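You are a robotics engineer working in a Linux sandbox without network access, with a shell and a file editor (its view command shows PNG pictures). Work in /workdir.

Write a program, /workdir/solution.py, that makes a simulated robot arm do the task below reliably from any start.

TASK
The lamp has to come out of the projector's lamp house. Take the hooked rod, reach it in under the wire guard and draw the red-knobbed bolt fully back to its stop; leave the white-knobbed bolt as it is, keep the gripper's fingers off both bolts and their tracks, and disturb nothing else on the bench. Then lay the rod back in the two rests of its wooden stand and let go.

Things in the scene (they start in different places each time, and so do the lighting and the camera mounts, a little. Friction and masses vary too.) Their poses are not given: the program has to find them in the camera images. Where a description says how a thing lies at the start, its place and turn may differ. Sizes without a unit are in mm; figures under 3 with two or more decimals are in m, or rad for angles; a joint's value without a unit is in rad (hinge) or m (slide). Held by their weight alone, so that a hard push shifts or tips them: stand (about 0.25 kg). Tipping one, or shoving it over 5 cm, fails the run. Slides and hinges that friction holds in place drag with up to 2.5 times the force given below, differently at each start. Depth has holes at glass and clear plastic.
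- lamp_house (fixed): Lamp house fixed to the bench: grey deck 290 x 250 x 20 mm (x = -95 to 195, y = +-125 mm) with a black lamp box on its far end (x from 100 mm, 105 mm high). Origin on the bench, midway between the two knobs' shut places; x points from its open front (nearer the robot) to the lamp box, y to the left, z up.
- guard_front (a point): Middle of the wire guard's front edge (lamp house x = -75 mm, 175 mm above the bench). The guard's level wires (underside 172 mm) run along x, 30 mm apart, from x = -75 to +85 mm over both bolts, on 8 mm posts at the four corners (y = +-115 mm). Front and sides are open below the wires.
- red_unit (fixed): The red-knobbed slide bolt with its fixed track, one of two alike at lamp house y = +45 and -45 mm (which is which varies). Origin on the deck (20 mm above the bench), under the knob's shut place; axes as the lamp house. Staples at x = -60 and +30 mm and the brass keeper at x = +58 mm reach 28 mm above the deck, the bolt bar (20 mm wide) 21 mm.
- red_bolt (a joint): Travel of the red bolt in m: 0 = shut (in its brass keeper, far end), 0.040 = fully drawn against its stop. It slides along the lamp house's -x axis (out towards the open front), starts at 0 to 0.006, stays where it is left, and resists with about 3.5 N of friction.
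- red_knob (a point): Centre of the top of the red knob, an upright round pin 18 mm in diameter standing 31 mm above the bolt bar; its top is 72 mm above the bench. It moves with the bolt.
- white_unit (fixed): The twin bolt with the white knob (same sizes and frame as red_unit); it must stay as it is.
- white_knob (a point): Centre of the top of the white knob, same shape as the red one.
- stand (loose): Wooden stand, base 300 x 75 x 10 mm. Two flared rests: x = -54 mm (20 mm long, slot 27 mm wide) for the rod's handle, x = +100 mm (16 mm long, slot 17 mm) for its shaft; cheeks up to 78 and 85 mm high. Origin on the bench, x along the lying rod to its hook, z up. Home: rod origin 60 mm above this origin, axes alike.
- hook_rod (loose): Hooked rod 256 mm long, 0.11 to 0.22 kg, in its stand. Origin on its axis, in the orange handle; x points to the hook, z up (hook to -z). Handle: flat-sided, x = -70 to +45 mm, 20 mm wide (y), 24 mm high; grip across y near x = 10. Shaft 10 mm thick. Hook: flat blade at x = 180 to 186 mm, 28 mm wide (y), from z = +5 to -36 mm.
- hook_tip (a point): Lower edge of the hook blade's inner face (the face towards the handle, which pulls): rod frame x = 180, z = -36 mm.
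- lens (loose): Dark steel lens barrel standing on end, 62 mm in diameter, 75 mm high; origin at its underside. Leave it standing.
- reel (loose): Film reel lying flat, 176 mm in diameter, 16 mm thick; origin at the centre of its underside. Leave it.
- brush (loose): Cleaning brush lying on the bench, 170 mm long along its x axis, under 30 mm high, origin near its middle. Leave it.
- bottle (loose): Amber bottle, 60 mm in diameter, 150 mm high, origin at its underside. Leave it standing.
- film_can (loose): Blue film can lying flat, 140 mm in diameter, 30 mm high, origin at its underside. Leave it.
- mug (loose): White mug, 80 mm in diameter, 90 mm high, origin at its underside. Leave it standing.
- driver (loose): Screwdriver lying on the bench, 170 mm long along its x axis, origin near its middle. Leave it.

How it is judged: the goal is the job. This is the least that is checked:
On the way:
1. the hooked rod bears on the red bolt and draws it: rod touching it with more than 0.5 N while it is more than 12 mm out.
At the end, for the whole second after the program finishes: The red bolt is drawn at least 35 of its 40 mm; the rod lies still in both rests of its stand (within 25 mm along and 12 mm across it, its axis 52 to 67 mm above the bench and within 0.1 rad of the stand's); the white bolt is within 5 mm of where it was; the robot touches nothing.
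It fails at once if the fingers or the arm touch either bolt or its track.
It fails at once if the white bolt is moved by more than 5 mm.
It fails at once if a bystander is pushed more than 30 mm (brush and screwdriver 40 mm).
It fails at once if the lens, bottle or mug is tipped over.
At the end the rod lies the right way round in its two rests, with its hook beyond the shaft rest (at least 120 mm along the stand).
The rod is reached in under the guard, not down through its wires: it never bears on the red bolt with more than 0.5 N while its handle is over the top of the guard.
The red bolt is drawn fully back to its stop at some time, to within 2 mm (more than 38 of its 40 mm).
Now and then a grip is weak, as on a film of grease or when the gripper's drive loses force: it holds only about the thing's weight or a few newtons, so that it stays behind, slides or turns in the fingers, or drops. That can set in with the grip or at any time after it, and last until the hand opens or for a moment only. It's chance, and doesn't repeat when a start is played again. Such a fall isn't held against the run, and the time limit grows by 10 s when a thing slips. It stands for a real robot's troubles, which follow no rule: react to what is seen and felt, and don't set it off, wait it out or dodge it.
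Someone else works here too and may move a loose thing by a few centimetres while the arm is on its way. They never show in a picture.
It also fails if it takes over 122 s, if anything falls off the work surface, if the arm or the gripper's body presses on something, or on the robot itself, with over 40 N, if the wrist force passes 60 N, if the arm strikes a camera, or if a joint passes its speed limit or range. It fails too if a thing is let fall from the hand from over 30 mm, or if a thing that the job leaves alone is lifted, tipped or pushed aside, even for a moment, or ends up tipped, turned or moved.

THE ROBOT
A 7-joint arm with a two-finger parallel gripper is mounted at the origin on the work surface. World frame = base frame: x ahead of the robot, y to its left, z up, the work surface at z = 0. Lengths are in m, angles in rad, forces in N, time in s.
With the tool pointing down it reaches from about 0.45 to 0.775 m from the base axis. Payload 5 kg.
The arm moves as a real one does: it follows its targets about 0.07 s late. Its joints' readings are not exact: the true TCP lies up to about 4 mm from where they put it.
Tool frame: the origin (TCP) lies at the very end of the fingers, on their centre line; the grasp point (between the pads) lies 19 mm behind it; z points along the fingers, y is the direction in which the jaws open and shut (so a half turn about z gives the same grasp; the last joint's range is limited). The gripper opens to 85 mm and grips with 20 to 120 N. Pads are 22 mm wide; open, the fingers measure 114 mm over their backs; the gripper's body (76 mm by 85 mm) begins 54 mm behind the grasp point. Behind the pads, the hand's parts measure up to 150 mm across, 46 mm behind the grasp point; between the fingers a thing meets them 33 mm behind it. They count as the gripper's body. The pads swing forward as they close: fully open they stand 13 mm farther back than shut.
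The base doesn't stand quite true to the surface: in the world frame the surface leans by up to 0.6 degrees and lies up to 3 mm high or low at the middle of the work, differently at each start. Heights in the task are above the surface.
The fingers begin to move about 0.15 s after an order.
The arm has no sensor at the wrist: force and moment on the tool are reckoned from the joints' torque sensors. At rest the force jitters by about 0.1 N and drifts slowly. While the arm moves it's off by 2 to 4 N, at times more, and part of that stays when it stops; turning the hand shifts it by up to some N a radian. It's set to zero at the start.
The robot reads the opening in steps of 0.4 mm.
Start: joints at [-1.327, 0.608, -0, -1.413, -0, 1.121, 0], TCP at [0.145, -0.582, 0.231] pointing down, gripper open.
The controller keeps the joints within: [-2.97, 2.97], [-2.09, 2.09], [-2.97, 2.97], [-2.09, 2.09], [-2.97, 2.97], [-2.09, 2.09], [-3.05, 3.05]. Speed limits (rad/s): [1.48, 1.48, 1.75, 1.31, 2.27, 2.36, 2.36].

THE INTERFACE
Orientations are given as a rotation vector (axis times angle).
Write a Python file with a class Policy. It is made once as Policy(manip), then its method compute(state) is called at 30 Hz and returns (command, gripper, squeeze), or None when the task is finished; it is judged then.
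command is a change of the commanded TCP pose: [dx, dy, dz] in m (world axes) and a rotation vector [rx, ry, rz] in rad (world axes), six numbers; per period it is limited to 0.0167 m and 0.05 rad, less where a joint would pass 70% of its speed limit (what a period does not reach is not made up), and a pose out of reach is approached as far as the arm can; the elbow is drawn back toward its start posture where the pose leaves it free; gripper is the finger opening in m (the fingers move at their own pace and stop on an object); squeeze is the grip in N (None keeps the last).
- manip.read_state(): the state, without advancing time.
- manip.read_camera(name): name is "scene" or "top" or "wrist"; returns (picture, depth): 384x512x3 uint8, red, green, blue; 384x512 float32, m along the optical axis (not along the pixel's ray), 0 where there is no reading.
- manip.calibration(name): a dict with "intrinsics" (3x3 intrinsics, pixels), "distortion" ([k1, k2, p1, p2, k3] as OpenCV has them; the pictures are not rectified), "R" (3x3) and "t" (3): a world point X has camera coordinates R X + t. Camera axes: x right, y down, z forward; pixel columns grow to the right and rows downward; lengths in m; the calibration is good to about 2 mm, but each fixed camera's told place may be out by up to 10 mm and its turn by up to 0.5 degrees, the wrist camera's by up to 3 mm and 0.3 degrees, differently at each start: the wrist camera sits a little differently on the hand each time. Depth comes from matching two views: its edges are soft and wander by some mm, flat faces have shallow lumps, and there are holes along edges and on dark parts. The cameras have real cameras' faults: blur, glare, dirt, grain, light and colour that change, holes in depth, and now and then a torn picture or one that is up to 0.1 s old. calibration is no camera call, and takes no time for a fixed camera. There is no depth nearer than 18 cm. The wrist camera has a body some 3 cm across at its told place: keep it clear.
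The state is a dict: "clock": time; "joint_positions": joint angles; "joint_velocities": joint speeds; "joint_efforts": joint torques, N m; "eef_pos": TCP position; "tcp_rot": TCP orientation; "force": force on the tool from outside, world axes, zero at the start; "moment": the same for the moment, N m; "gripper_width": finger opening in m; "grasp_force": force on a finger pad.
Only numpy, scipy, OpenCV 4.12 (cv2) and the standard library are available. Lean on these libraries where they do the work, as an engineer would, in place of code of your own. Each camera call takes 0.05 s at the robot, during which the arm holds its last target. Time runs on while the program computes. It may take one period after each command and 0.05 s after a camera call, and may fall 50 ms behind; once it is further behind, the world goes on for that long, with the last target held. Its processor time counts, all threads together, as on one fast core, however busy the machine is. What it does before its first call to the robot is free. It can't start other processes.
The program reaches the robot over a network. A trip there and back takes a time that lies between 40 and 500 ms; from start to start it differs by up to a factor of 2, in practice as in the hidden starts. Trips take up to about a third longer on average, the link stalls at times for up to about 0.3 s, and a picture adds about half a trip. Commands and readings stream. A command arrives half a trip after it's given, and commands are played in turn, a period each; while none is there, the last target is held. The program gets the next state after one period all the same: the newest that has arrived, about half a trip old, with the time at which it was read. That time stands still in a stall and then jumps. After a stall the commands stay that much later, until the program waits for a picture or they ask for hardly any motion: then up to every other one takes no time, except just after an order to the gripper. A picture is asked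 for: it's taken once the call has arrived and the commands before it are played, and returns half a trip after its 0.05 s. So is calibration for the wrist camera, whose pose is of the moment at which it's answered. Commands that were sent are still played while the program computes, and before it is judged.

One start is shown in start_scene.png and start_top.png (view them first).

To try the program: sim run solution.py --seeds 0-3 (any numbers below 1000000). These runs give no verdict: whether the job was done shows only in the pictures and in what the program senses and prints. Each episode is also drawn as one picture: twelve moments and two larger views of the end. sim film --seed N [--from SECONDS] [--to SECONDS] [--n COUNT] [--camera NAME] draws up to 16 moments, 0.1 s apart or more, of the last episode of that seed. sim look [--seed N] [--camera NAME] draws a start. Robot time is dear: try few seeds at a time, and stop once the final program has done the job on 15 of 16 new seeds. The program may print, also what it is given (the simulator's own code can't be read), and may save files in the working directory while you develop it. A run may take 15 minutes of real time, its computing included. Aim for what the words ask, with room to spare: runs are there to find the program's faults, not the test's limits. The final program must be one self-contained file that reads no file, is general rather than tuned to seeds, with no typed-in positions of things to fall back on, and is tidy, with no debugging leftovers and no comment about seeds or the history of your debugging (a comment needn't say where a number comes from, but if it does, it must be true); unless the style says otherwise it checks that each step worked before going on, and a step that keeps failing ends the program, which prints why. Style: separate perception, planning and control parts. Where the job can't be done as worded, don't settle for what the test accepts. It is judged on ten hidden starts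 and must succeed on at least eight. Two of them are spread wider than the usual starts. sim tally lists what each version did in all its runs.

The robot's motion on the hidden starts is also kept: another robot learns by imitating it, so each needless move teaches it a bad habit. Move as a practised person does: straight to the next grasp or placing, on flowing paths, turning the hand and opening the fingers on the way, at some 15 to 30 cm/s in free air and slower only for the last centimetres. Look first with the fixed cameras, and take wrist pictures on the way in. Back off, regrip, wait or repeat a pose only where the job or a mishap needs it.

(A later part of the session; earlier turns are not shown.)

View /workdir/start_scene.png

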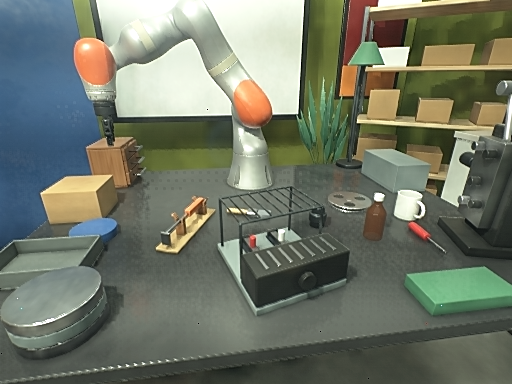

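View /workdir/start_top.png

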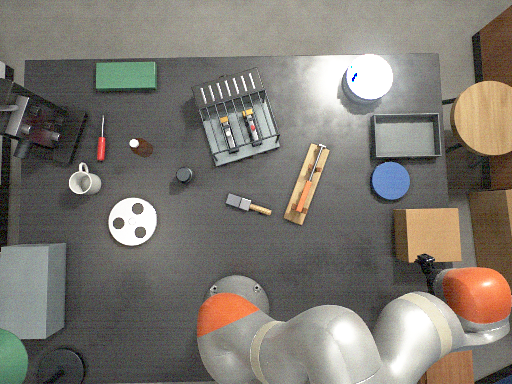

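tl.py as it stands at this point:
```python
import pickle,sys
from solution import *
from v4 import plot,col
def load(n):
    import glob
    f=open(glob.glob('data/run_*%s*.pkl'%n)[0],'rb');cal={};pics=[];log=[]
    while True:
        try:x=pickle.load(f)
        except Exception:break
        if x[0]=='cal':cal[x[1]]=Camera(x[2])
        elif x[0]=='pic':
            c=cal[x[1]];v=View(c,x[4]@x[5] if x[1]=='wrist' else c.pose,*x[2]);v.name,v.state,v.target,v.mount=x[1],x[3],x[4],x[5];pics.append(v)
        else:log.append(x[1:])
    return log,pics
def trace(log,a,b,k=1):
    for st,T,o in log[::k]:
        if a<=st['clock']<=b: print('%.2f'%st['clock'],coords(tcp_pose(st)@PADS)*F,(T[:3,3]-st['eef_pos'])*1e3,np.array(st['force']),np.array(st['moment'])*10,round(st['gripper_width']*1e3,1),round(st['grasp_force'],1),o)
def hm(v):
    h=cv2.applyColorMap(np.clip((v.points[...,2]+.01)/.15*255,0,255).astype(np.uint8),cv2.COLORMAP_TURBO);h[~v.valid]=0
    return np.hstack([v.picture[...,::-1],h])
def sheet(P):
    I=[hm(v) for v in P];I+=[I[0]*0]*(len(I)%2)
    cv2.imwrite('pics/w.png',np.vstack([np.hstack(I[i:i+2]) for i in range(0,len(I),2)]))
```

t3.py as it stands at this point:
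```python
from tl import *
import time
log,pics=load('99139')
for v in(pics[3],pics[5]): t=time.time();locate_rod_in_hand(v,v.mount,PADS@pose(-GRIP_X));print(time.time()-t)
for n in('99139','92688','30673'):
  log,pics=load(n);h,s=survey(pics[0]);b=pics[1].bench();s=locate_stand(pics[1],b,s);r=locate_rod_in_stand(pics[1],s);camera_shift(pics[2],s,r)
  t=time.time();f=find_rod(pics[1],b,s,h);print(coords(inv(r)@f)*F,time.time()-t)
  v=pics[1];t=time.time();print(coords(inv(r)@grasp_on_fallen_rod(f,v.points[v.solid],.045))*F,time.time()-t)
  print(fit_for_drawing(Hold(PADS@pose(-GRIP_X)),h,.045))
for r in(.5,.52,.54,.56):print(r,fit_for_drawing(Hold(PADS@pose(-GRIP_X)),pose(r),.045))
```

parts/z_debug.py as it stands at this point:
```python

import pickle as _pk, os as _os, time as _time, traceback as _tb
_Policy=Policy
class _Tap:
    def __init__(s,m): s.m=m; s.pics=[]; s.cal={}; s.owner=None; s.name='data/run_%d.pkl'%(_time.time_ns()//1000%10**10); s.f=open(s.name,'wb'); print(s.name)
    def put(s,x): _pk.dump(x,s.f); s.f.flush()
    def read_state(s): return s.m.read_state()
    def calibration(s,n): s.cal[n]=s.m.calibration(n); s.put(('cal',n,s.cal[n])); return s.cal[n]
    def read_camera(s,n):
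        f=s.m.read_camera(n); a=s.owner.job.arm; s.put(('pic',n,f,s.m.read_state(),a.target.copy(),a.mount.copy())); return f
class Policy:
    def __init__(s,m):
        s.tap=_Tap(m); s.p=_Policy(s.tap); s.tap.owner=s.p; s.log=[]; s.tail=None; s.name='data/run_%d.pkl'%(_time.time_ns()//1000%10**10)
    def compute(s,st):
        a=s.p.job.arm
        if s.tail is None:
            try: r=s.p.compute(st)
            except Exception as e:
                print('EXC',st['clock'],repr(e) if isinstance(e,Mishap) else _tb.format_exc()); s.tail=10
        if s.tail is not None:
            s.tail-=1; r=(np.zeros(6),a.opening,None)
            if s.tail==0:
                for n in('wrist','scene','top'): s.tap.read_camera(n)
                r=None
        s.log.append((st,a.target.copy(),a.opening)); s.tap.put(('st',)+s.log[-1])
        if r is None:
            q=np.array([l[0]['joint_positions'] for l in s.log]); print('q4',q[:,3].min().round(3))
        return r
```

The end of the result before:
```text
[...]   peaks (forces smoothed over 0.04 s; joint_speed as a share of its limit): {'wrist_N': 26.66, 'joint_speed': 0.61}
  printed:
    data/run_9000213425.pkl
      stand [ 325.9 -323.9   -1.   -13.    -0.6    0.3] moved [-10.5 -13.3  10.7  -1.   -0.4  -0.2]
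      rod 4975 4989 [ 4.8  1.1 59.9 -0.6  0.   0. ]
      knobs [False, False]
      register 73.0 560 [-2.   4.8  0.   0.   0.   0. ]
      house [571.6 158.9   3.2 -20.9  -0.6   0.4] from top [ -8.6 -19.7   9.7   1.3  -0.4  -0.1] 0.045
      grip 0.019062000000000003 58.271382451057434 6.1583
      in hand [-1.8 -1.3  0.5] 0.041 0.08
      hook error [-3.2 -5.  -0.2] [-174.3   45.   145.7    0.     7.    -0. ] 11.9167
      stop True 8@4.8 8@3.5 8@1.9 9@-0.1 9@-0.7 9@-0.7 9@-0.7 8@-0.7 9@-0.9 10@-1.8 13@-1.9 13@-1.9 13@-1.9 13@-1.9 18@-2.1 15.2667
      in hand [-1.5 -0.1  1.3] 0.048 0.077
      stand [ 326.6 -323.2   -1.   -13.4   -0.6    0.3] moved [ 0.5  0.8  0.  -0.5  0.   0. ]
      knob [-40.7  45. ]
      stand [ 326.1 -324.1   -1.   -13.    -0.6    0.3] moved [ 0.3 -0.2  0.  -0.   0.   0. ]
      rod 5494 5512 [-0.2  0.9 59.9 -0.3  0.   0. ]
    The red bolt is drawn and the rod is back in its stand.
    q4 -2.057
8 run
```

```bash
cd /workdir; python3 - <<'E'
s=open('parts/z_debug.py').read()
s=s.replace("        s.log.append(","""        j=s.p.job
        if FAULT and r is not None and not hasattr(s,'left') and a.holding:
            x,y,z=(inv(j.house)@a.target@j.hold.tip)[:3,3]*1e3; sx,sy,sz=(inv(j.stand)@a.target@j.hold.rod)[:3,3]*1e3; drawn=j.drawn
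            if eval(FAULT[0]): s.left=FAULT[2]; print('FAULT',FAULT,st['clock'])
        if getattr(s,'left',0)>0 and r is not None and a.opening==0:
            s.left-=1; r=(r[0],FAULT[1],r[2])
        s.log.append(""")
open('parts/z_debug.py','w').write(s)
E
cat > build.sh <<'E'
cat parts/[a-e]_*.py > solution.py; (cat solution.py; echo "FAULT=None"; cat parts/z_debug.py) > dbg.py
E
cat > fault.sh <<'E'
sh build.sh; sed "s/^FAULT=None/FAULT=$2/" dbg.py > f$1.py; sim run f$1.py --seeds $1-$1 | grep -v -e 'score' -e '  hook [0-9]' -e knobs -e register -e printed:; rm f$1.py
E
sh fault.sh 20 "('y>-200',.03,10)"; sh fault.sh 21 "('x>-40 and abs(y)<60',.03,10)"; sh fault.sh 22 "('drawn and y<-100',.0205,4)"
```

```text
seed 20: ran (42.08 s, 1.82 s of it while the program computed)
  peaks (forces smoothed over 0.04 s; joint_speed as a share of its limit): {'wrist_N': 7.75, 'joint_speed': 0.43}
    data/run_9051481187.pkl
      stand [ 407.8 -278.     5.2  -21.2   -0.5   -0.1] moved [ 1.2 15.2 -5.4 -3.2 -0.1  0.6]
      rod 5432 5442 [-5.7  0.2 59.7 -0.1  0.   0. ]
      house [639.3 -57.9   5.7  16.3  -0.3  -0.4] from top [ 6.4  3.  -2.4 -0.3 -0.4  0.4] 0.045
      grip 0.019062000000000003 58.3146607875824 5.7583
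      in hand [-1.6 -4.5  2.4] 0.048 0.221
    7.4 s: the rod has shifted in the fingers 0.009384120646430317 0.004516720394431888 0.042246111504717465
      gap 34 130
      gap 28 97
    FAULT ('y>-200', 0.03, 10) 7.6833
    8.2 s: the grip gave way
      lost
      find [0, 0, 0, 0]
      find [0, 0, 0, 1]
    13.0 s: the rod is not to be seen
      find [0, 0, 0, 0]
      find [0, 0, 0, 0]
    16.4 s: the rod is not to be seen
      find [0, 0, 0, 0]
      find [0, 0, 0, 1]
    19.9 s: the rod is not to be seen
      find [0, 0, 0, 0]
      find [0, 0, 0, 1]
    23.2 s: the rod is not to be seen
      find [0, 0, 0, 0]
      find [0, 0, 0, 1]
    26.8 s: the rod is not to be seen
      find [0, 0, 0, 0]
      find [0, 0, 0, 1]
    30.1 s: the rod is not to be seen
      find [0, 0, 0, 0]
      find [0, 0, 0, 0]
    33.6 s: the rod is not to be seen
      find [0, 0, 0, 0]
      find [0, 0, 0, 1]
    37.2 s: the rod is not to be seen
      find [0, 0]
      find [0, 0, 0, 1]
    40.5 s: the rod is not to be seen
    Giving up: the steps keep failing.
    q4 -1.999
seed 20 drawn, picture: /workdir/pics/film_28_20.png
1 run
seed 21: stopped at 17.76 s: the force at the wrist passed 60 N (17.76 s, 1.96 s of it while the program computed)
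  peaks (forces smoothed over 0.04 s; joint_speed as a share of its limit): {'wrist_N': 71.51, 'joint_speed': 0.59}
    data/run_9096119069.pkl
      stand [ 419.8 -267.7    6.2   -5.     0.3   -0.5] moved [ -9.  -11.7  -4.7   1.    0.1  -0.5]
      rod 5319 5329 [-2.3 -0.9 59.7  0.5  0.   0. ]
      house [660.  100.8   1.9  -1.4   0.3  -0.5] from top [ -7.2 -13.7  -8.7   1.1   0.1  -0.5] 0.045
      grip 0.019062000000000003 58.58506143093109 6.175
      in hand [-0.8 -0.4 -0.2] 0.041 0.045
      gap 34 126
      gap 27 93
    FAULT ('x>-40 and abs(y)<60', 0.03, 10) 9.8333
      hook error [inf inf inf] [-174.3   45.   145.7    0.     7.     0. ] 11.2333
      lost
      find [0, 0, 8, 20, 0, 12]
      rolls [10331.1 10547.  10368.2 10272.2] 4115
      found [489.1 187.9  27.4 -31.7  -9.9  -4. ] [-173.1   82.7   25.2  -30.4  -10.    -3.4] [ 28.8 459.7  25.2 -26.8 -10.   -3.4]
seed 21 drawn, picture: /workdir/pics/film_29_21.png
1 run
seed 22: stopped at 23.52 s: the force at the wrist passed 60 N (23.52 s, 1.1 s of it while the program computed)
  peaks (forces smoothed over 0.04 s; joint_speed as a share of its limit): {'wrist_N': 72.36, 'joint_speed': 0.45}
    data/run_9118496414.pkl
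      stand [ 495.7 -218.7    0.5  -19.9   -0.1   -0.2] moved [ 1.5  4.  -3.5 -1.9 -0.2 -0.1]
      rod 5218 5226 [ 4.9  0.8 59.7 -0.3  0.   0. ]
      house [681.    4.5  -0.1  31.9   0.1  -0.2] from top [ 2.4 -4.6 -3.5  1.2 -0.1 -0.2] 0.045
      grip 0.019062000000000003 58.461724519729614 6.55
      in hand [-1.4 -0.9 -1.1] 0.041 0.056
      gap 34 126
      gap 27 93
      hook error [inf inf inf] [-174.3   45.   145.7   -0.     7.    -0. ] 11.0833
      in hand [-1.3  0.5  0.2] 0.053 0.064
      stop True 8@3.7 8@1.9 8@0.5 8@-0.0 9@-0.6 8@-0.5 8@-0.5 11@-0.6 16@-0.8 14.2667
    FAULT ('drawn and y<-100', 0.0205, 4) 15.6167
    16.2 s: the grip gave way
      lost
      stand [ 494.5 -221.2    0.5  -19.5   -0.1   -0.2] moved [-0.2 -2.8  0.   0.4  0.   0. ]
      rod 1751 3807 [-52.8  -1.9  61.4   6.    0.    0. ]
      find [0, 22, 0, 0]
      rolls [2984.  1617.8 2701.6 2623.8] 3155
      found [ 469.  -210.1   60.5  -11.3   11.3  127.4] [-293.5  -70.3   60.1  -43.2   11.4  127.7] [-27.6   1.7  60.1   8.2  11.4 127.7]
seed 22 drawn, picture: /workdir/pics/film_30_22.png
1 run
```

View /workdir/pics/film_28_20.png

View /workdir/pics/film_29_21.png

View /workdir/pics/film_30_22.png

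```bash
cd /workdir; cat > t3.py <<'E'
from tl import *
a=load('81187');b=load('19069');c=load('96414')
sheet([a[1][3],a[1][4],a[1][5],b[1][-1],c[1][4],c[1][5],c[1][-2],c[1][-1]])
trace(b[0],9.8,11.5,3);print();trace(b[0],16,18,3);print();trace(c[0],15.6,16.8,2);print();trace(c[0],22,24,3)
E
python3 t3.py
```

View /workdir/pics/w.png

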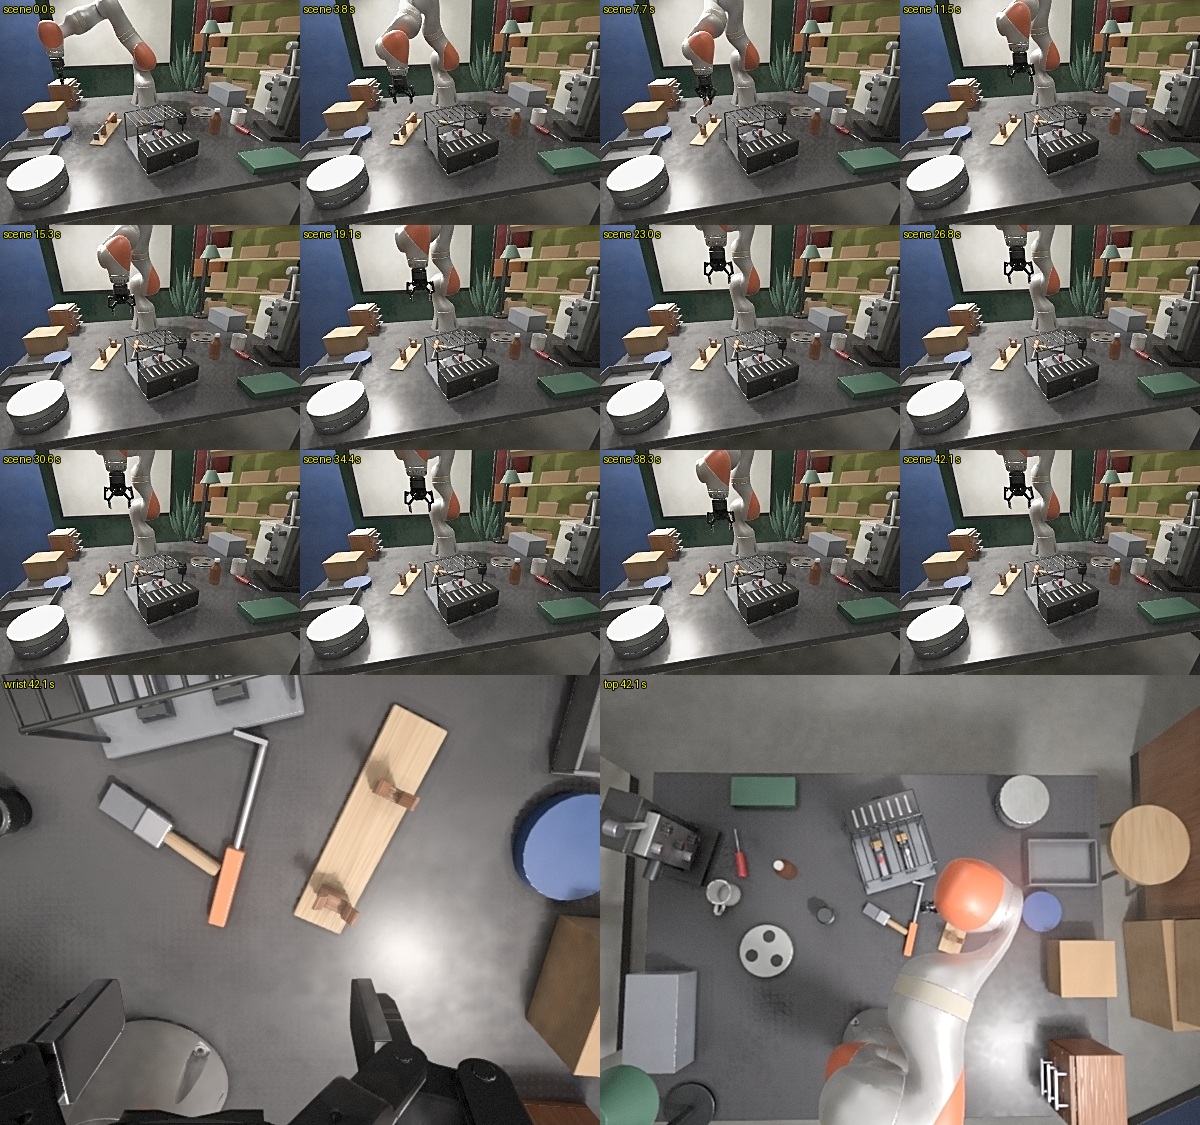

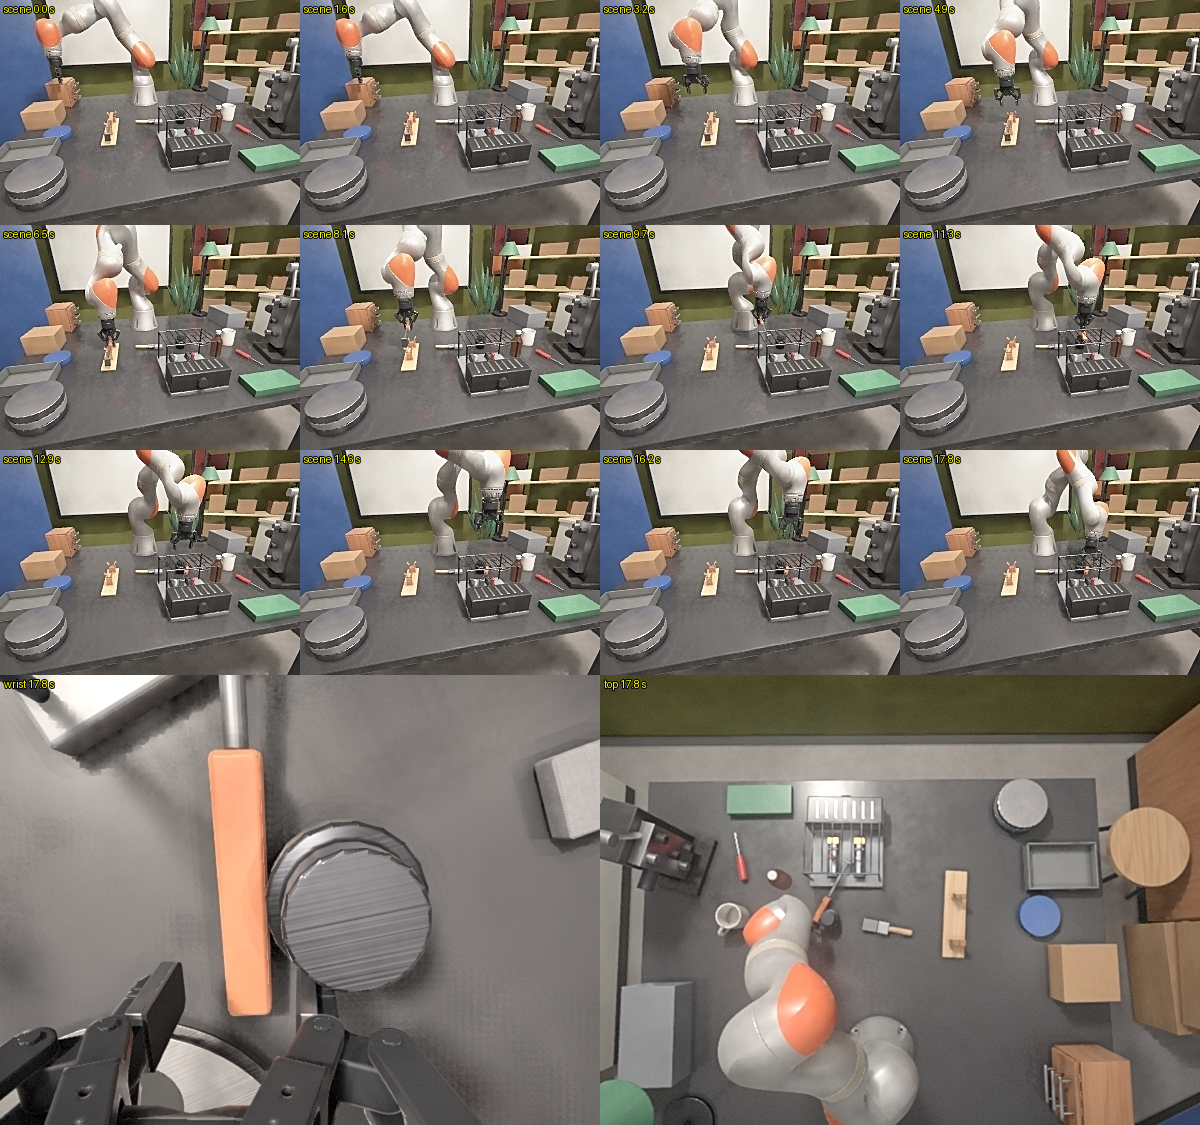

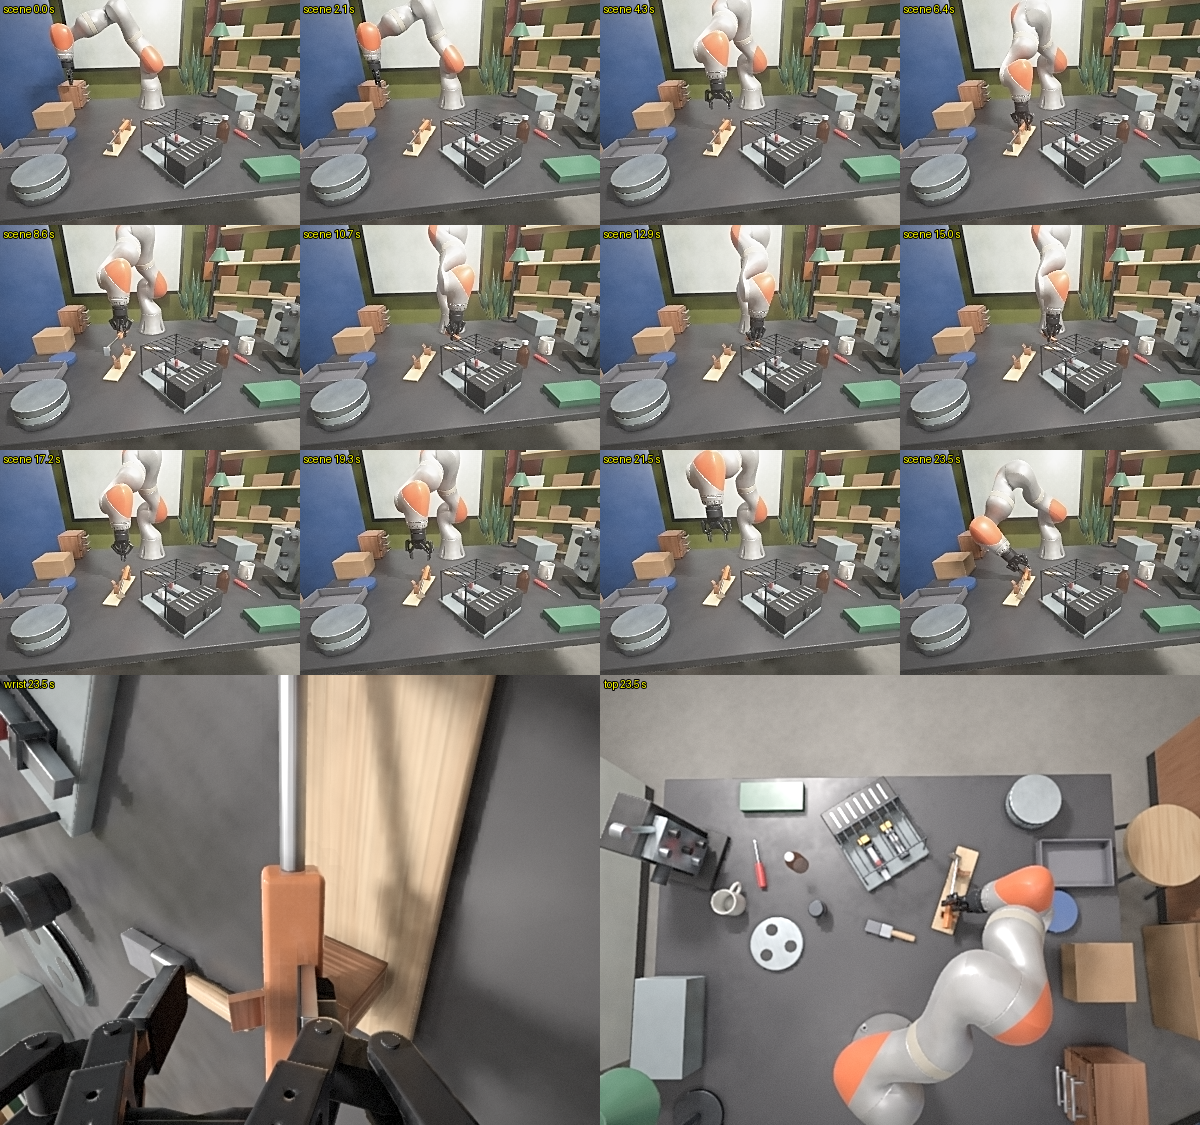

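```text
9.80 [383.4  74.1 161.7  -1.7   7.4  -0.5] [64.4 71.6 -7.1] [-4.1  1.1 -2.4] [-1.6 -6.2  2.4] 19.1 58.6 0.0
9.83 [384.7  82.3 161.3  -1.6   7.4  -0.5] [77.8 65.1 -9. ] [-1.8  0.4 -2.2] [-0.2 -2.4  0.7] 19.1 58.6 0.0
9.83 [384.7  82.3 161.3  -1.6   7.4  -0.5] [ 92.4  66.7 -11.2] [-1.8  0.4 -2.2] [-0.2 -2.4  0.7] 19.1 58.6 0.0
10.13 [419.6 139.  158.6  -1.4   7.3  -0.4] [ 69.5  11.3 -10.5] [ 2.9  3.8 -1. ] [ 3.8 -5.2  1.5] 19.1 58.6 0.0
10.19 [423.  141.  158.3  -1.4   7.3  -0.4] [ 71.8   9.9 -11. ] [ 0.3  1.4 -1.5] [-0.1 -4.5  0.7] 19.1 58.6 0.0
10.32 [425.8 141.8 157.8  -1.5   7.4  -0.5] [ 69.8   9.2 -10.6] [-5.1  0.6 -2.4] [-3.2 -2.4 -0.1] 19.1 58.6 0.0
10.43 [442.1 145.  155.5  -1.4   7.3  -0.5] [53.5  6.  -8.4] [-0.8  0.6 -1.1] [ 0.3 -2.1  0.5] 19.1 58.6 0.0
11.28 [495.6 151.  147.2  -1.4   7.3  -0.5] [-0.  0. -0.] [-2.2  1.4  1.5] [-0.1 -2.   0.3] 0.0 0.0 0.085
11.31 [495.6 151.  147.1  -1.5   7.3  -0.5] [-0.  0.  0.] [-2.1  1.5  1.6] [-0.2 -1.9  0.3] 0.0 0.0 0.085
11.50 [495.7 151.  147.1  -1.5   7.3  -0.5] [-0.  0.  0.] [-2.   1.5  1.5] [-0.1 -1.9  0.2] 0.0 0.0 0.085

16.09 [523.1 169.6 271.4 -11.   -3.1  -1.3] [-70.1  39.4 -42.2] [1.4 1.4 0.9] [-0.2  2.9 -4. ] 45.2 0.0 0.045
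16.20 [505.9 179.6 262.2 -15.7  -4.6  -1.9] [-57.7  32.2 -46.3] [ 0.5  2.  -1.2] [-0.8  2.7 -4.7] 44.8 0.0 0.045
16.30 [496.  185.4 257.  -18.4  -5.6  -2.2] [-48.3  26.8 -55.9] [ 3.7 -1.5  1.4] [-0.7 -0.  -1.9] 44.8 0.0 0.045
16.38 [485.  191.7 251.  -21.5  -6.6  -2.6] [-37.4  20.8 -65. ] [0.7 0.5 0. ] [ 0.   1.  -1.6] 44.8 0.0 0.045
16.48 [468.  201.7 241.8 -26.   -8.1  -3.3] [-20.7  11.4 -70.9] [-2.7  2.3 -0.6] [ 3.8  4.1 -1.1] 44.8 0.0 0.045
16.60 [454.1 210.  231.3 -29.8  -9.3  -3.7] [ -6.9   3.6 -75.4] [-1.4  1.7  0.7] [ 1.8  2.1 -0.7] 44.8 0.0 0.045
16.69 [448.4 213.4 219.8 -31.3  -9.8  -3.9] [ -1.2   0.4 -79. ] [-0.   1.7  2.5] [ 5.6  4.7 -3.3] 44.8 0.0 0.045
16.78 [447.2 214.  206.6 -31.7  -9.9  -4. ] [ -0.   -0.2 -80.7] [-0.   1.5  2.2] [ 4.6  3.3 -1.8] 44.8 0.0 0.045
16.88 [447.2 213.9 192.9 -31.7  -9.9  -4. ] [ -0.   -0.1 -82. ] [0.3 1.  1.1] [ 3.2  2.4 -1.7] 44.8 0.0 0.045
16.91 [447.2 213.8 187.9 -31.7  -9.9  -4. ] [ -0.  -0. -92.] [0.2 1.  0.7] [ 2.3  1.8 -1.3] 44.8 0.0 0.045
17.01 [447.2 213.8 172.8 -31.7  -9.9  -4. ] [ -0.  -0. -92.] [1.6 2.4 1.1] [ 1.6  2.9 -5. ] 44.8 0.0 0.045
17.18 [447.2 213.8 147.8 -31.7  -9.9  -4. ] [ -0.  -0. -82.] [-0.3  1.2  1.6] [4.  2.2 0.3] 44.8 0.0 0.045
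17.27 [447.2 213.8 132.9 -31.7  -9.9  -4. ] [ -0.1  -0.  -81.4] [0.7 1.1 0.4] [ 1.7  1.9 -2. ] 44.8 0.0 0.045
17.40 [447.2 213.9 114.1 -31.7  -9.9  -4. ] [ -0.   -0.  -74.4] [ 0.7  0.8 -0.8] [-0.2  1.  -1.9] 44.8 0.0 0.045
17.48 [447.2 213.8 101.6 -31.7  -9.9  -4. ] [ -0.   -0.  -68.7] [0.9 1.4 0. ] [ 0.7  1.5 -2.5] 44.8 0.0 0.045

15.62 [ 451.5 -144.2  157.3   30.3    6.9   -0.2] [  6.1 -38.3   5.5] [ 1.1 -1.6 -1.3] [ 0.3 -2.5 -1.7] 19.1 58.7 0.0
15.68 [ 450.9 -153.6  157.8   28.3    6.6   -0.2] [  9.4 -32.9   5.8] [ 1.1 -3.3 -1.5] [-1.1 -2.3 -2.2] 19.1 58.8 0.0
15.69 [ 450.9 -154.5  157.9   28.     6.5   -0.2] [ 12.6 -35.7   6.5] [ 2.1 -3.1 -1.5] [-1.7 -3.6 -4.1] 19.1 58.8 0.0
15.76 [ 450.7 -160.6  158.6   25.3    6.2   -0.2] [ 16.4 -33.5   6.6] [ 3.5 -1.8 -1.1] [-0.9 -5.6 -6.8] 19.1 58.8 0.0
15.87 [ 451.4 -168.4  159.9   20.4    5.5   -0.2] [ 19.8 -29.7   6.1] [2.1 0.3 0. ] [ 2.9 -4.7 -4.4] 19.1 58.8 0.0
15.97 [ 453.  -175.   161.1   15.9    4.8   -0.2] [ 22.6 -26.9   5.6] [ 0.  -1.  -1.7] [-0.5 -1.1 -1.3] 19.1 58.8 0.0
16.03 [ 454.6 -179.1  161.9   12.9    4.4   -0.2] [ 26.1 -26.6   5.6] [ 2.7  0.3 -2. ] [ 0.1 -3.7 -4.2] 19.1 58.8 0.0
16.08 [ 456.2 -182.2  162.5   10.6    4.1   -0.2] [ 30.1 -27.4   5.8] [ 2.1  0.8 -2.1] [ 0.2 -2.6 -2.7] 19.1 58.8 0.0
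16.15 [ 458.6 -186.1  163.3    7.6    3.7   -0.2] [ 33.5 -27.3   5.8] [ 1.4 -1.  -1.9] [-1.5 -2.4 -4.1] 19.1 58.8 0.0
16.23 [ 462.4 -191.   164.4    3.8    3.2   -0.2] [ 29.6 -22.5   4.8] [ 2.1 -0.  -1.3] [-1.3 -1.8 -2.6] 20.5 0.0 0.0
16.30 [ 465.9 -194.7  165.2    0.8    2.7   -0.2] [ 25.9 -18.9   4. ] [ 1.4 -0.8  0.1] [-0.3 -2.4 -2.6] 20.5 0.0 0.085

22.08 [ 500.1 -217.3  268.6  -12.3    7.8   25.6] [-23.5   8.9 -34. ] [1.5 0.4 0.3] [-4.7 -1.2 -1.6] 44.8 0.0 0.045
22.18 [ 492.1 -215.3  265.3  -12.     9.    29.7] [-15.5   5.8 -46.4] [ 2.  -0.1 -0.3] [-6.3 -0.6 -3.4] 44.8 0.0 0.045
22.26 [ 485.2 -213.8  261.8  -11.7   10.    33.1] [ -8.6   3.3 -58.5] [ 1.  -0.7 -0.2] [-6.7 -0.3 -2.2] 44.8 0.0 0.045
22.38 [ 478.4 -212.4  252.   -11.4   11.1   36.6] [ -1.7   0.9 -64.5] [ 1.6 -0.5 -0.9] [-8.7  1.2 -2.8] 44.8 0.0 0.045
22.44 [ 477.1 -212.1  244.9  -11.4   11.3   37.2] [ -0.4   0.5 -72.4] [ 0.3  1.3 -0.2] [-6.9  0.2  1.6] 44.8 0.0 0.045
22.56 [ 476.7 -211.8  228.1  -11.3   11.3   37.4] [  0.    0.1 -70.7] [0.7 1.1 2.7] [-3.1 -4.2  0.3] 44.8 0.0 0.045
22.68 [ 476.7 -211.7  210.6  -11.3   11.3   37.4] [  0.    0.  -68.2] [ 1.9  0.4 -0.5] [-7.5 -0.1 -1.8] 44.8 0.0 0.045
22.77 [ 476.7 -211.7  196.   -11.3   11.3   37.4] [ -0.    0.  -68.6] [ 1.4  0.1 -4.6] [-8.1 -1.1 -1.7] 44.8 0.0 0.045
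22.88 [ 476.8 -211.7  185.3  -11.3   11.3   37.4] [ -0.1  -0.  -72.9] [-0.4 -0.3  1.8] [-5.7 -1.4  0.1] 44.8 0.0 0.045
22.96 [ 476.8 -211.7  173.2  -11.3   11.3   37.4] [ -0.1   0.  -75.8] [ 0.8 -0.  -0.5] [-8.   0.2 -1.6] 44.8 0.0 0.045
23.07 [ 476.7 -211.7  155.6  -11.3   11.3   37.4] [ -0.    0.  -72.9] [ 2.1  0.6 -0.6] [-7.5 -0.2 -2.2] 44.8 0.0 0.045
23.16 [ 476.7 -211.7  143.1  -11.3   11.3   37.4] [ -0.   0. -73.] [ 0.8 -0.7 -0.2] [-7.2 -0.8 -2.6] 44.8 0.0 0.045
23.25 [ 476.7 -211.7  129.3  -11.3   11.3   37.4] [ -0.    0.  -67.2] [-0.2  0.4  0.5] [-6.2 -0.9  1.2] 44.8 0.0 0.045
```

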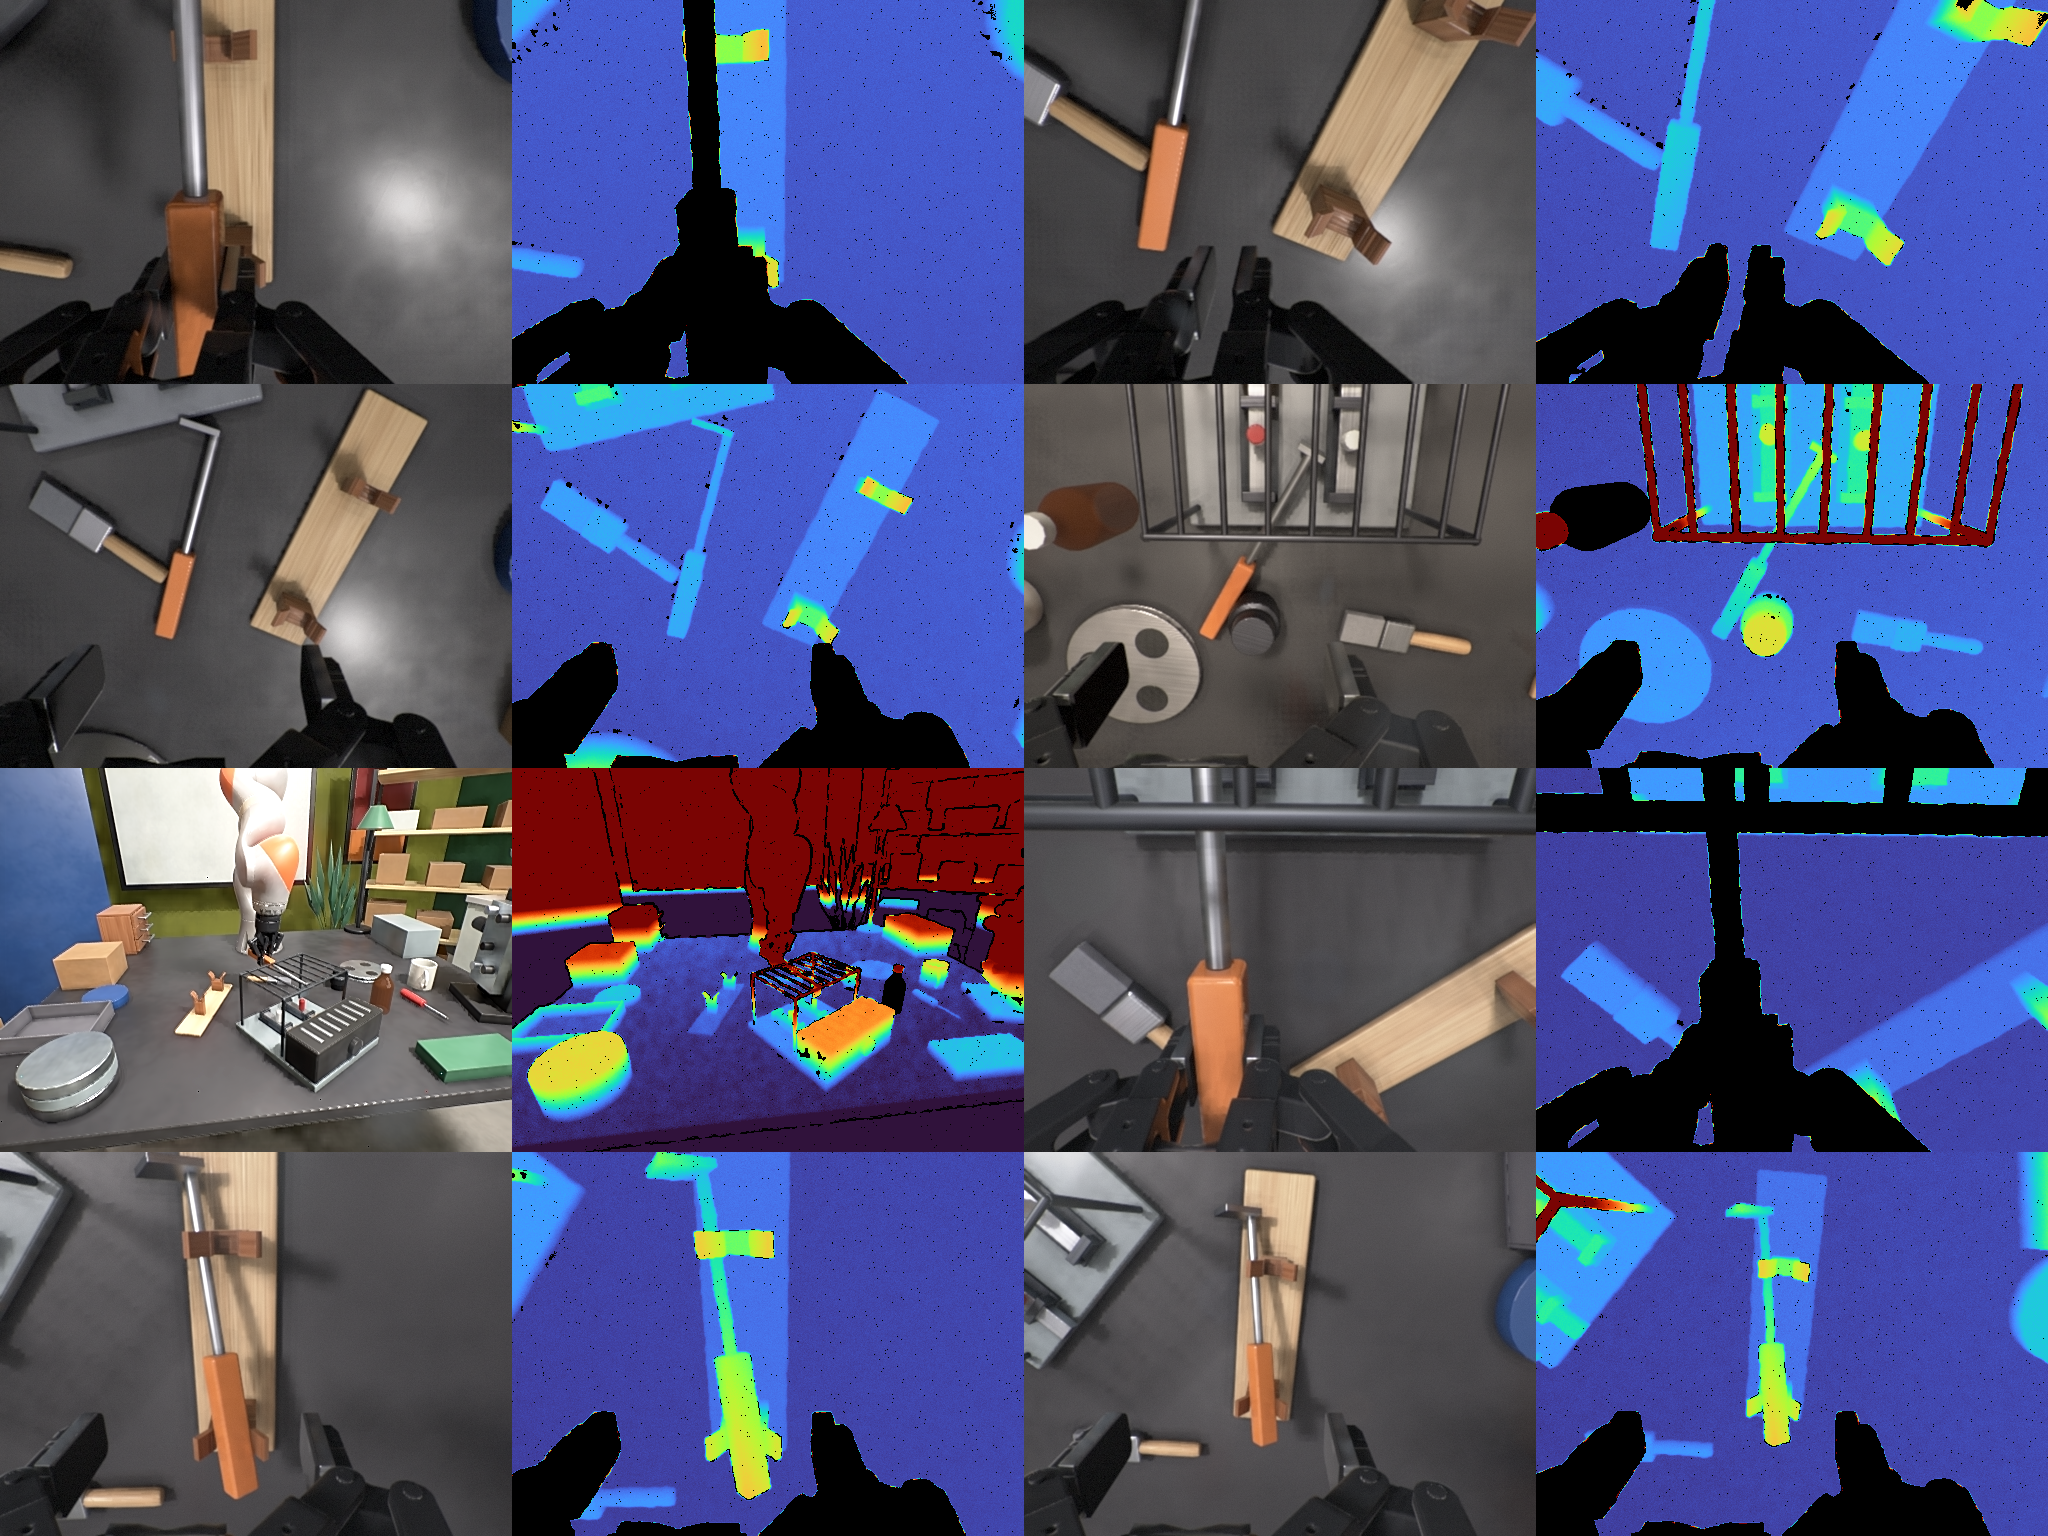

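```bash
cd /workdir; cat > t3.py <<'E'
from tl import *
import glob
for f in sorted(glob.glob('data/run_*'))[4:]:
    log,pics=load(f[9:19])
    if len(pics)<4: continue
    v=pics[3];o=Silhouette(v,v.mount);e=PADS@pose(-GRIP_X)
    c=lambda s:o.mismatch(PADS@pose(s[0]*MM,s[3]*MM,s[1]*MM,pitch=np.radians(s[2]))@inv(PADS)@e)
    r=minimize(c,np.zeros(4),method='Nelder-Mead',options=dict(initial_simplex=np.vstack([np.zeros(4),np.diag([4,3,3,1.])]),xatol=.1,fatol=.001))
    c2=lambda s:o.mismatch(PADS@pose(s[0]*MM,s[1]*MM,0,np.radians(s[2]))@inv(PADS)@e)
    r2=minimize(c2,np.zeros(3),method='Nelder-Mead',options=dict(initial_simplex=np.vstack([np.zeros(3),np.diag([3,1,1.])]),xatol=.05,fatol=.001))
    print(f,round((v.mount[1,3]-pics[1].mount[1,3])*1e3,1),r.x,round(r.fun,3),r2.x,round(r2.fun,3))
log,pics=load('96414');v=pics[4];h=centre_on_knobs(v,locate_house(v,survey(pics[0])[0]))
p=v.in_frame(h,v.valid)*1e3;p=p[(p[:,2]>55)&(p[:,2]<180)&(abs(p[:,1]-45)<40)&(abs(p[:,0])<70)]
cv2.imwrite('pics/d.png',np.hstack([plot(p[:,0],p[:,2],col(p[:,2])*0,(-70,70),(30,150),5),plot(p[:,1],p[:,2],col(p[:,0]*1.5+50),(10,80),(30,150),5),cv2.resize(hm(v)[190:290].reshape(100,2,512,3)[:,:,260:340].reshape(100,160,3),None,fx=6,fy=6,interpolation=0)]))
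E
python3 t3.py
```

View /workdir/pics/d.png

```text
data/run_8865616556.pkl -2.6 [-1.4 -0.2  0.5  0.2] 0.044 [-1.4  0.3 -0.1] 0.043
data/run_8865846586.pkl -1.7 [-0.8 -0.7 -0.4 -0.1] 0.038 [-0.6 -0.3  0.1] 0.039
data/run_8865923215.pkl 0.9 [-1.9 -2.5 -0.6  0. ] 0.041 [-1.2 -0.4  0. ] 0.044
data/run_8975990331.pkl 2.1 [-0.3  0.1  0.6 -0.7] 0.042 [-0.3 -0.7 -0.1] 0.041
data/run_8975994756.pkl -1.6 [-0.6  0.4  0.  -0.6] 0.045 [-0.6 -0.5  0. ] 0.045
data/run_8976036040.pkl -2.4 [-0.9  1.1  1.1 -0.2] 0.045 [-1.1 -0.1 -0.2] 0.043
data/run_8976054256.pkl -0.8 [-0.6  1.2  1.2 -0.5] 0.045 [-1.  -0.1 -0.4] 0.043
data/run_8998377007.pkl -0.5 [-1.1  1.1  0.7 -0.4] 0.042 [-1.3 -0.4  0. ] 0.04
data/run_8999002520.pkl -0.7 [-0.7 -0.2 -0.2 -0.1] 0.042 [-0.8 -0.1 -0. ] 0.042
data/run_8999681103.pkl -1.5 [-1.3 -0.7 -0.3 -0.2] 0.039 [-1.1 -0.2 -0. ] 0.039
data/run_9000213425.pkl 0.5 [-1.1  1.3  0.7 -0.5] 0.04 [-1.4 -0.3 -0.1] 0.039
data/run_9051481187.pkl -1.0 [-1.7 -5.   2.3  0.1] 0.048 [-0.3 -0.4 -0.7] 0.064
data/run_9096119069.pkl -1.4 [-0.9 -0.7 -0.4  0. ] 0.04 [-1. -0.  0.] 0.041
data/run_9118496414.pkl -1.6 [-1.3 -0.  -0.5  0. ] 0.042 [-1.5 -0.   0.1] 0.041
  knobs [array([-0.8, 48.2]), array([ -1.8, -43.4])]
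```

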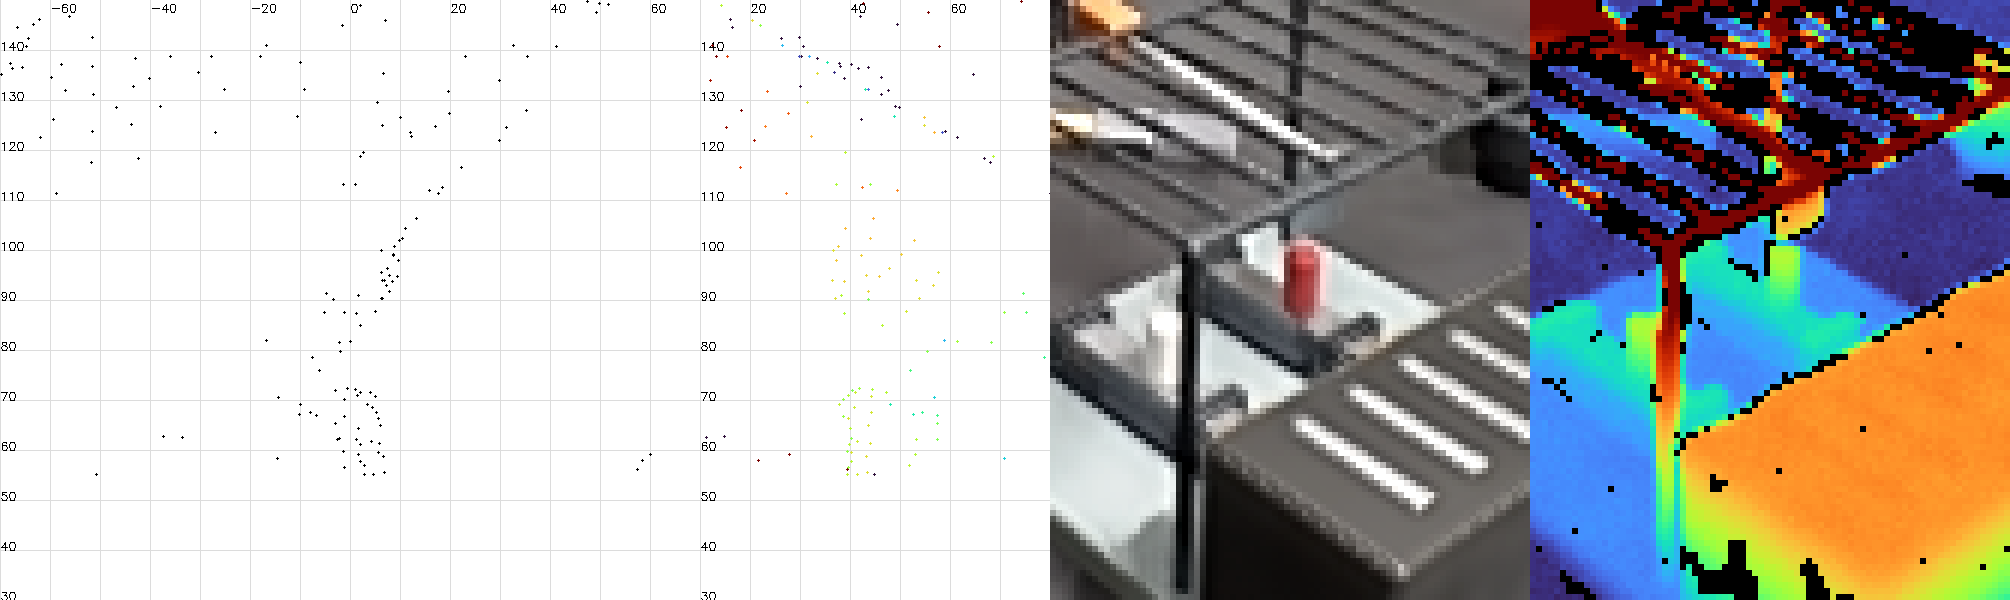

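```bash
cd /workdir; cat > t3.py <<'E'
from tl import *
import glob
for f in sorted(glob.glob('data/run_*')):
    log,pics=load(f[9:19])
    g=np.array([(s['clock'],s['grasp_force'],s['gripper_width']*1e3,o) for s,T,o in log]);i=np.flatnonzero(g[:,1]>50)
    if len(i): k=g[i[0]+2:i[-1]];print(f,k[:,1].min().round(1),k[:,1].max().round(1),np.unique(k[:,2].round(1))[:6])
trace(load('81187')[0],5.5,7.5,2)
E
python3 t3.py
```

```text
data/run_8395330673.pkl 58.4 58.4 [19.1]
data/run_8420092688.pkl 58.3 58.6 [19.1]
data/run_8420099139.pkl 8.6 64.9 [19.1 19.8]
data/run_8865538770.pkl 58.3 58.8 [19.1]
data/run_8865616556.pkl 58.3 58.8 [19.1]
data/run_8865846586.pkl 0.0 59.6 [19.1 21.9 22.6 26.5 27.9 31.4]
data/run_8865923215.pkl 58.4 58.7 [19.1]
data/run_8975990331.pkl 58.3 58.7 [19.1]
data/run_8975994756.pkl 58.3 58.8 [19.1]
data/run_8976036040.pkl 58.4 59.0 [19.1]
data/run_8976054256.pkl 58.3 58.7 [19.1]
data/run_8998377007.pkl 58.3 58.8 [19.1]
data/run_8999002520.pkl 58.3 58.8 [19.1]
data/run_8999681103.pkl 58.3 58.8 [19.1]
data/run_9000213425.pkl 58.3 59.0 [19.1]
data/run_9051481187.pkl 56.6 59.1 [19.1]
data/run_9096119069.pkl 58.3 58.6 [19.1]
data/run_9118496414.pkl 58.5 58.8 [19.1]
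5.64 [ 409.6 -278.3   64.9  -21.3   -0.5   -0.1] [0. 0. 0.] [-4.9 -3.5  2.5] [-3.9  4.2 -1.6] 29.3 0.0 0.0
5.71 [ 409.7 -278.3   64.9  -21.3   -0.5   -0.1] [-0.  0. -0.] [-9.2 -5.  23.3] [-13.1  12.   -1.5] 19.4 33.1 0.0
5.79 [ 409.7 -278.4   65.   -21.3   -0.5   -0.1] [-0.1  0.1  0.2] [-6.2 -3.7  8.6] [-3.5  6.3 -2.1] 19.1 58.3 0.0
5.85 [ 409.7 -278.4   65.   -21.3   -0.5   -0.1] [-0.   0.1  2.2] [-6.3 -3.6  8.7] [-3.3  6.1 -1.9] 19.1 58.3 0.0
5.92 [ 409.7 -278.4   65.   -21.4   -0.5   -0.1] [-0.1  0.1  7.4] [-5.6 -4.1  6.3] [-4.8  5.  -1.5] 19.1 58.6 0.0
5.98 [ 409.7 -278.4   65.   -21.4   -0.5   -0.1] [-0.1  0.2 16.9] [-6.1 -4.2  7.4] [-5.   6.1 -1.9] 19.1 58.8 0.0
6.05 [ 409.7 -278.5   65.   -21.3   -0.5   -0.1] [-0.2  0.3 30.2] [-6.2 -4.3  7.3] [-5.   5.9 -1.7] 19.1 58.8 0.0
6.12 [ 409.6 -278.4   65.   -21.3   -0.5   -0.1] [-0.3  0.4 46.1] [-5.4 -4.7  4.5] [-5.4  4.8 -1.6] 19.1 58.7 0.0
6.19 [ 409.6 -278.3   65.4  -21.3   -0.5   -0.1] [-0.6  0.4 62.8] [-4.7 -3.2 -1. ] [-2.7  4.  -1.7] 19.1 57.8 0.0
6.23 [ 409.5 -278.2   66.5  -21.3   -0.4   -0.1] [-0.7  0.5 78.7] [-4.8 -3.3 -0.7] [-3.3  4.4 -1.8] 19.1 57.6 0.0
6.30 [ 409.4 -278.1   70.6  -21.3   -0.4   -0.1] [-0.8  0.5 89.3] [-5.9 -3.1 -1.4] [-3.1  4.6 -2.2] 19.1 56.6 0.0
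6.37 [ 409.3 -278.1   78.6  -21.3   -0.4   -0.1] [-0.8  0.6 91. ] [-5.4 -2.5 -3. ] [-1.5  3.6 -2.1] 19.1 59.1 0.0
6.38 [ 409.4 -278.1   79.9  -21.3   -0.4   -0.1] [-0.9  0.7 94.2] [-4.1 -1.8 -2.7] [-1.3  2.8 -2.2] 19.1 59.1 0.0
6.38 [ 409.4 -278.1   79.9  -21.3   -0.4   -0.1] [-0.9  0.7 95.2] [-4.1 -1.8 -2.7] [-1.3  2.8 -2.2] 19.1 59.1 0.0
6.38 [ 409.4 -278.1   79.9  -21.3   -0.4   -0.1] [-0.9  0.7 95.2] [-4.1 -1.8 -2.7] [-1.3  2.8 -2.2] 19.1 59.1 0.0
6.65 [ 409.4 -278.2  136.3  -21.3   -0.6   -0.1] [-1.   0.7 38.9] [-3.4 -4.1  2.4] [-1.7  1.8 -0.4] 19.1 59.1 0.0
7.40 [ 408.4 -277.4  175.1  -21.3   -0.5   -0.1] [-0.1  0.3  0. ] [-5.3 -3.6 -1.1] [-1.8  3.5 -1.9] 19.1 59.1 0.0
7.46 [ 408.4 -277.4  175.1  -21.3   -0.5   -0.1] [-1.1  2.2 -0.1] [-5.4 -3.7 -1.3] [-1.7  3.3 -2. ] 19.1 59.1 0.0
```

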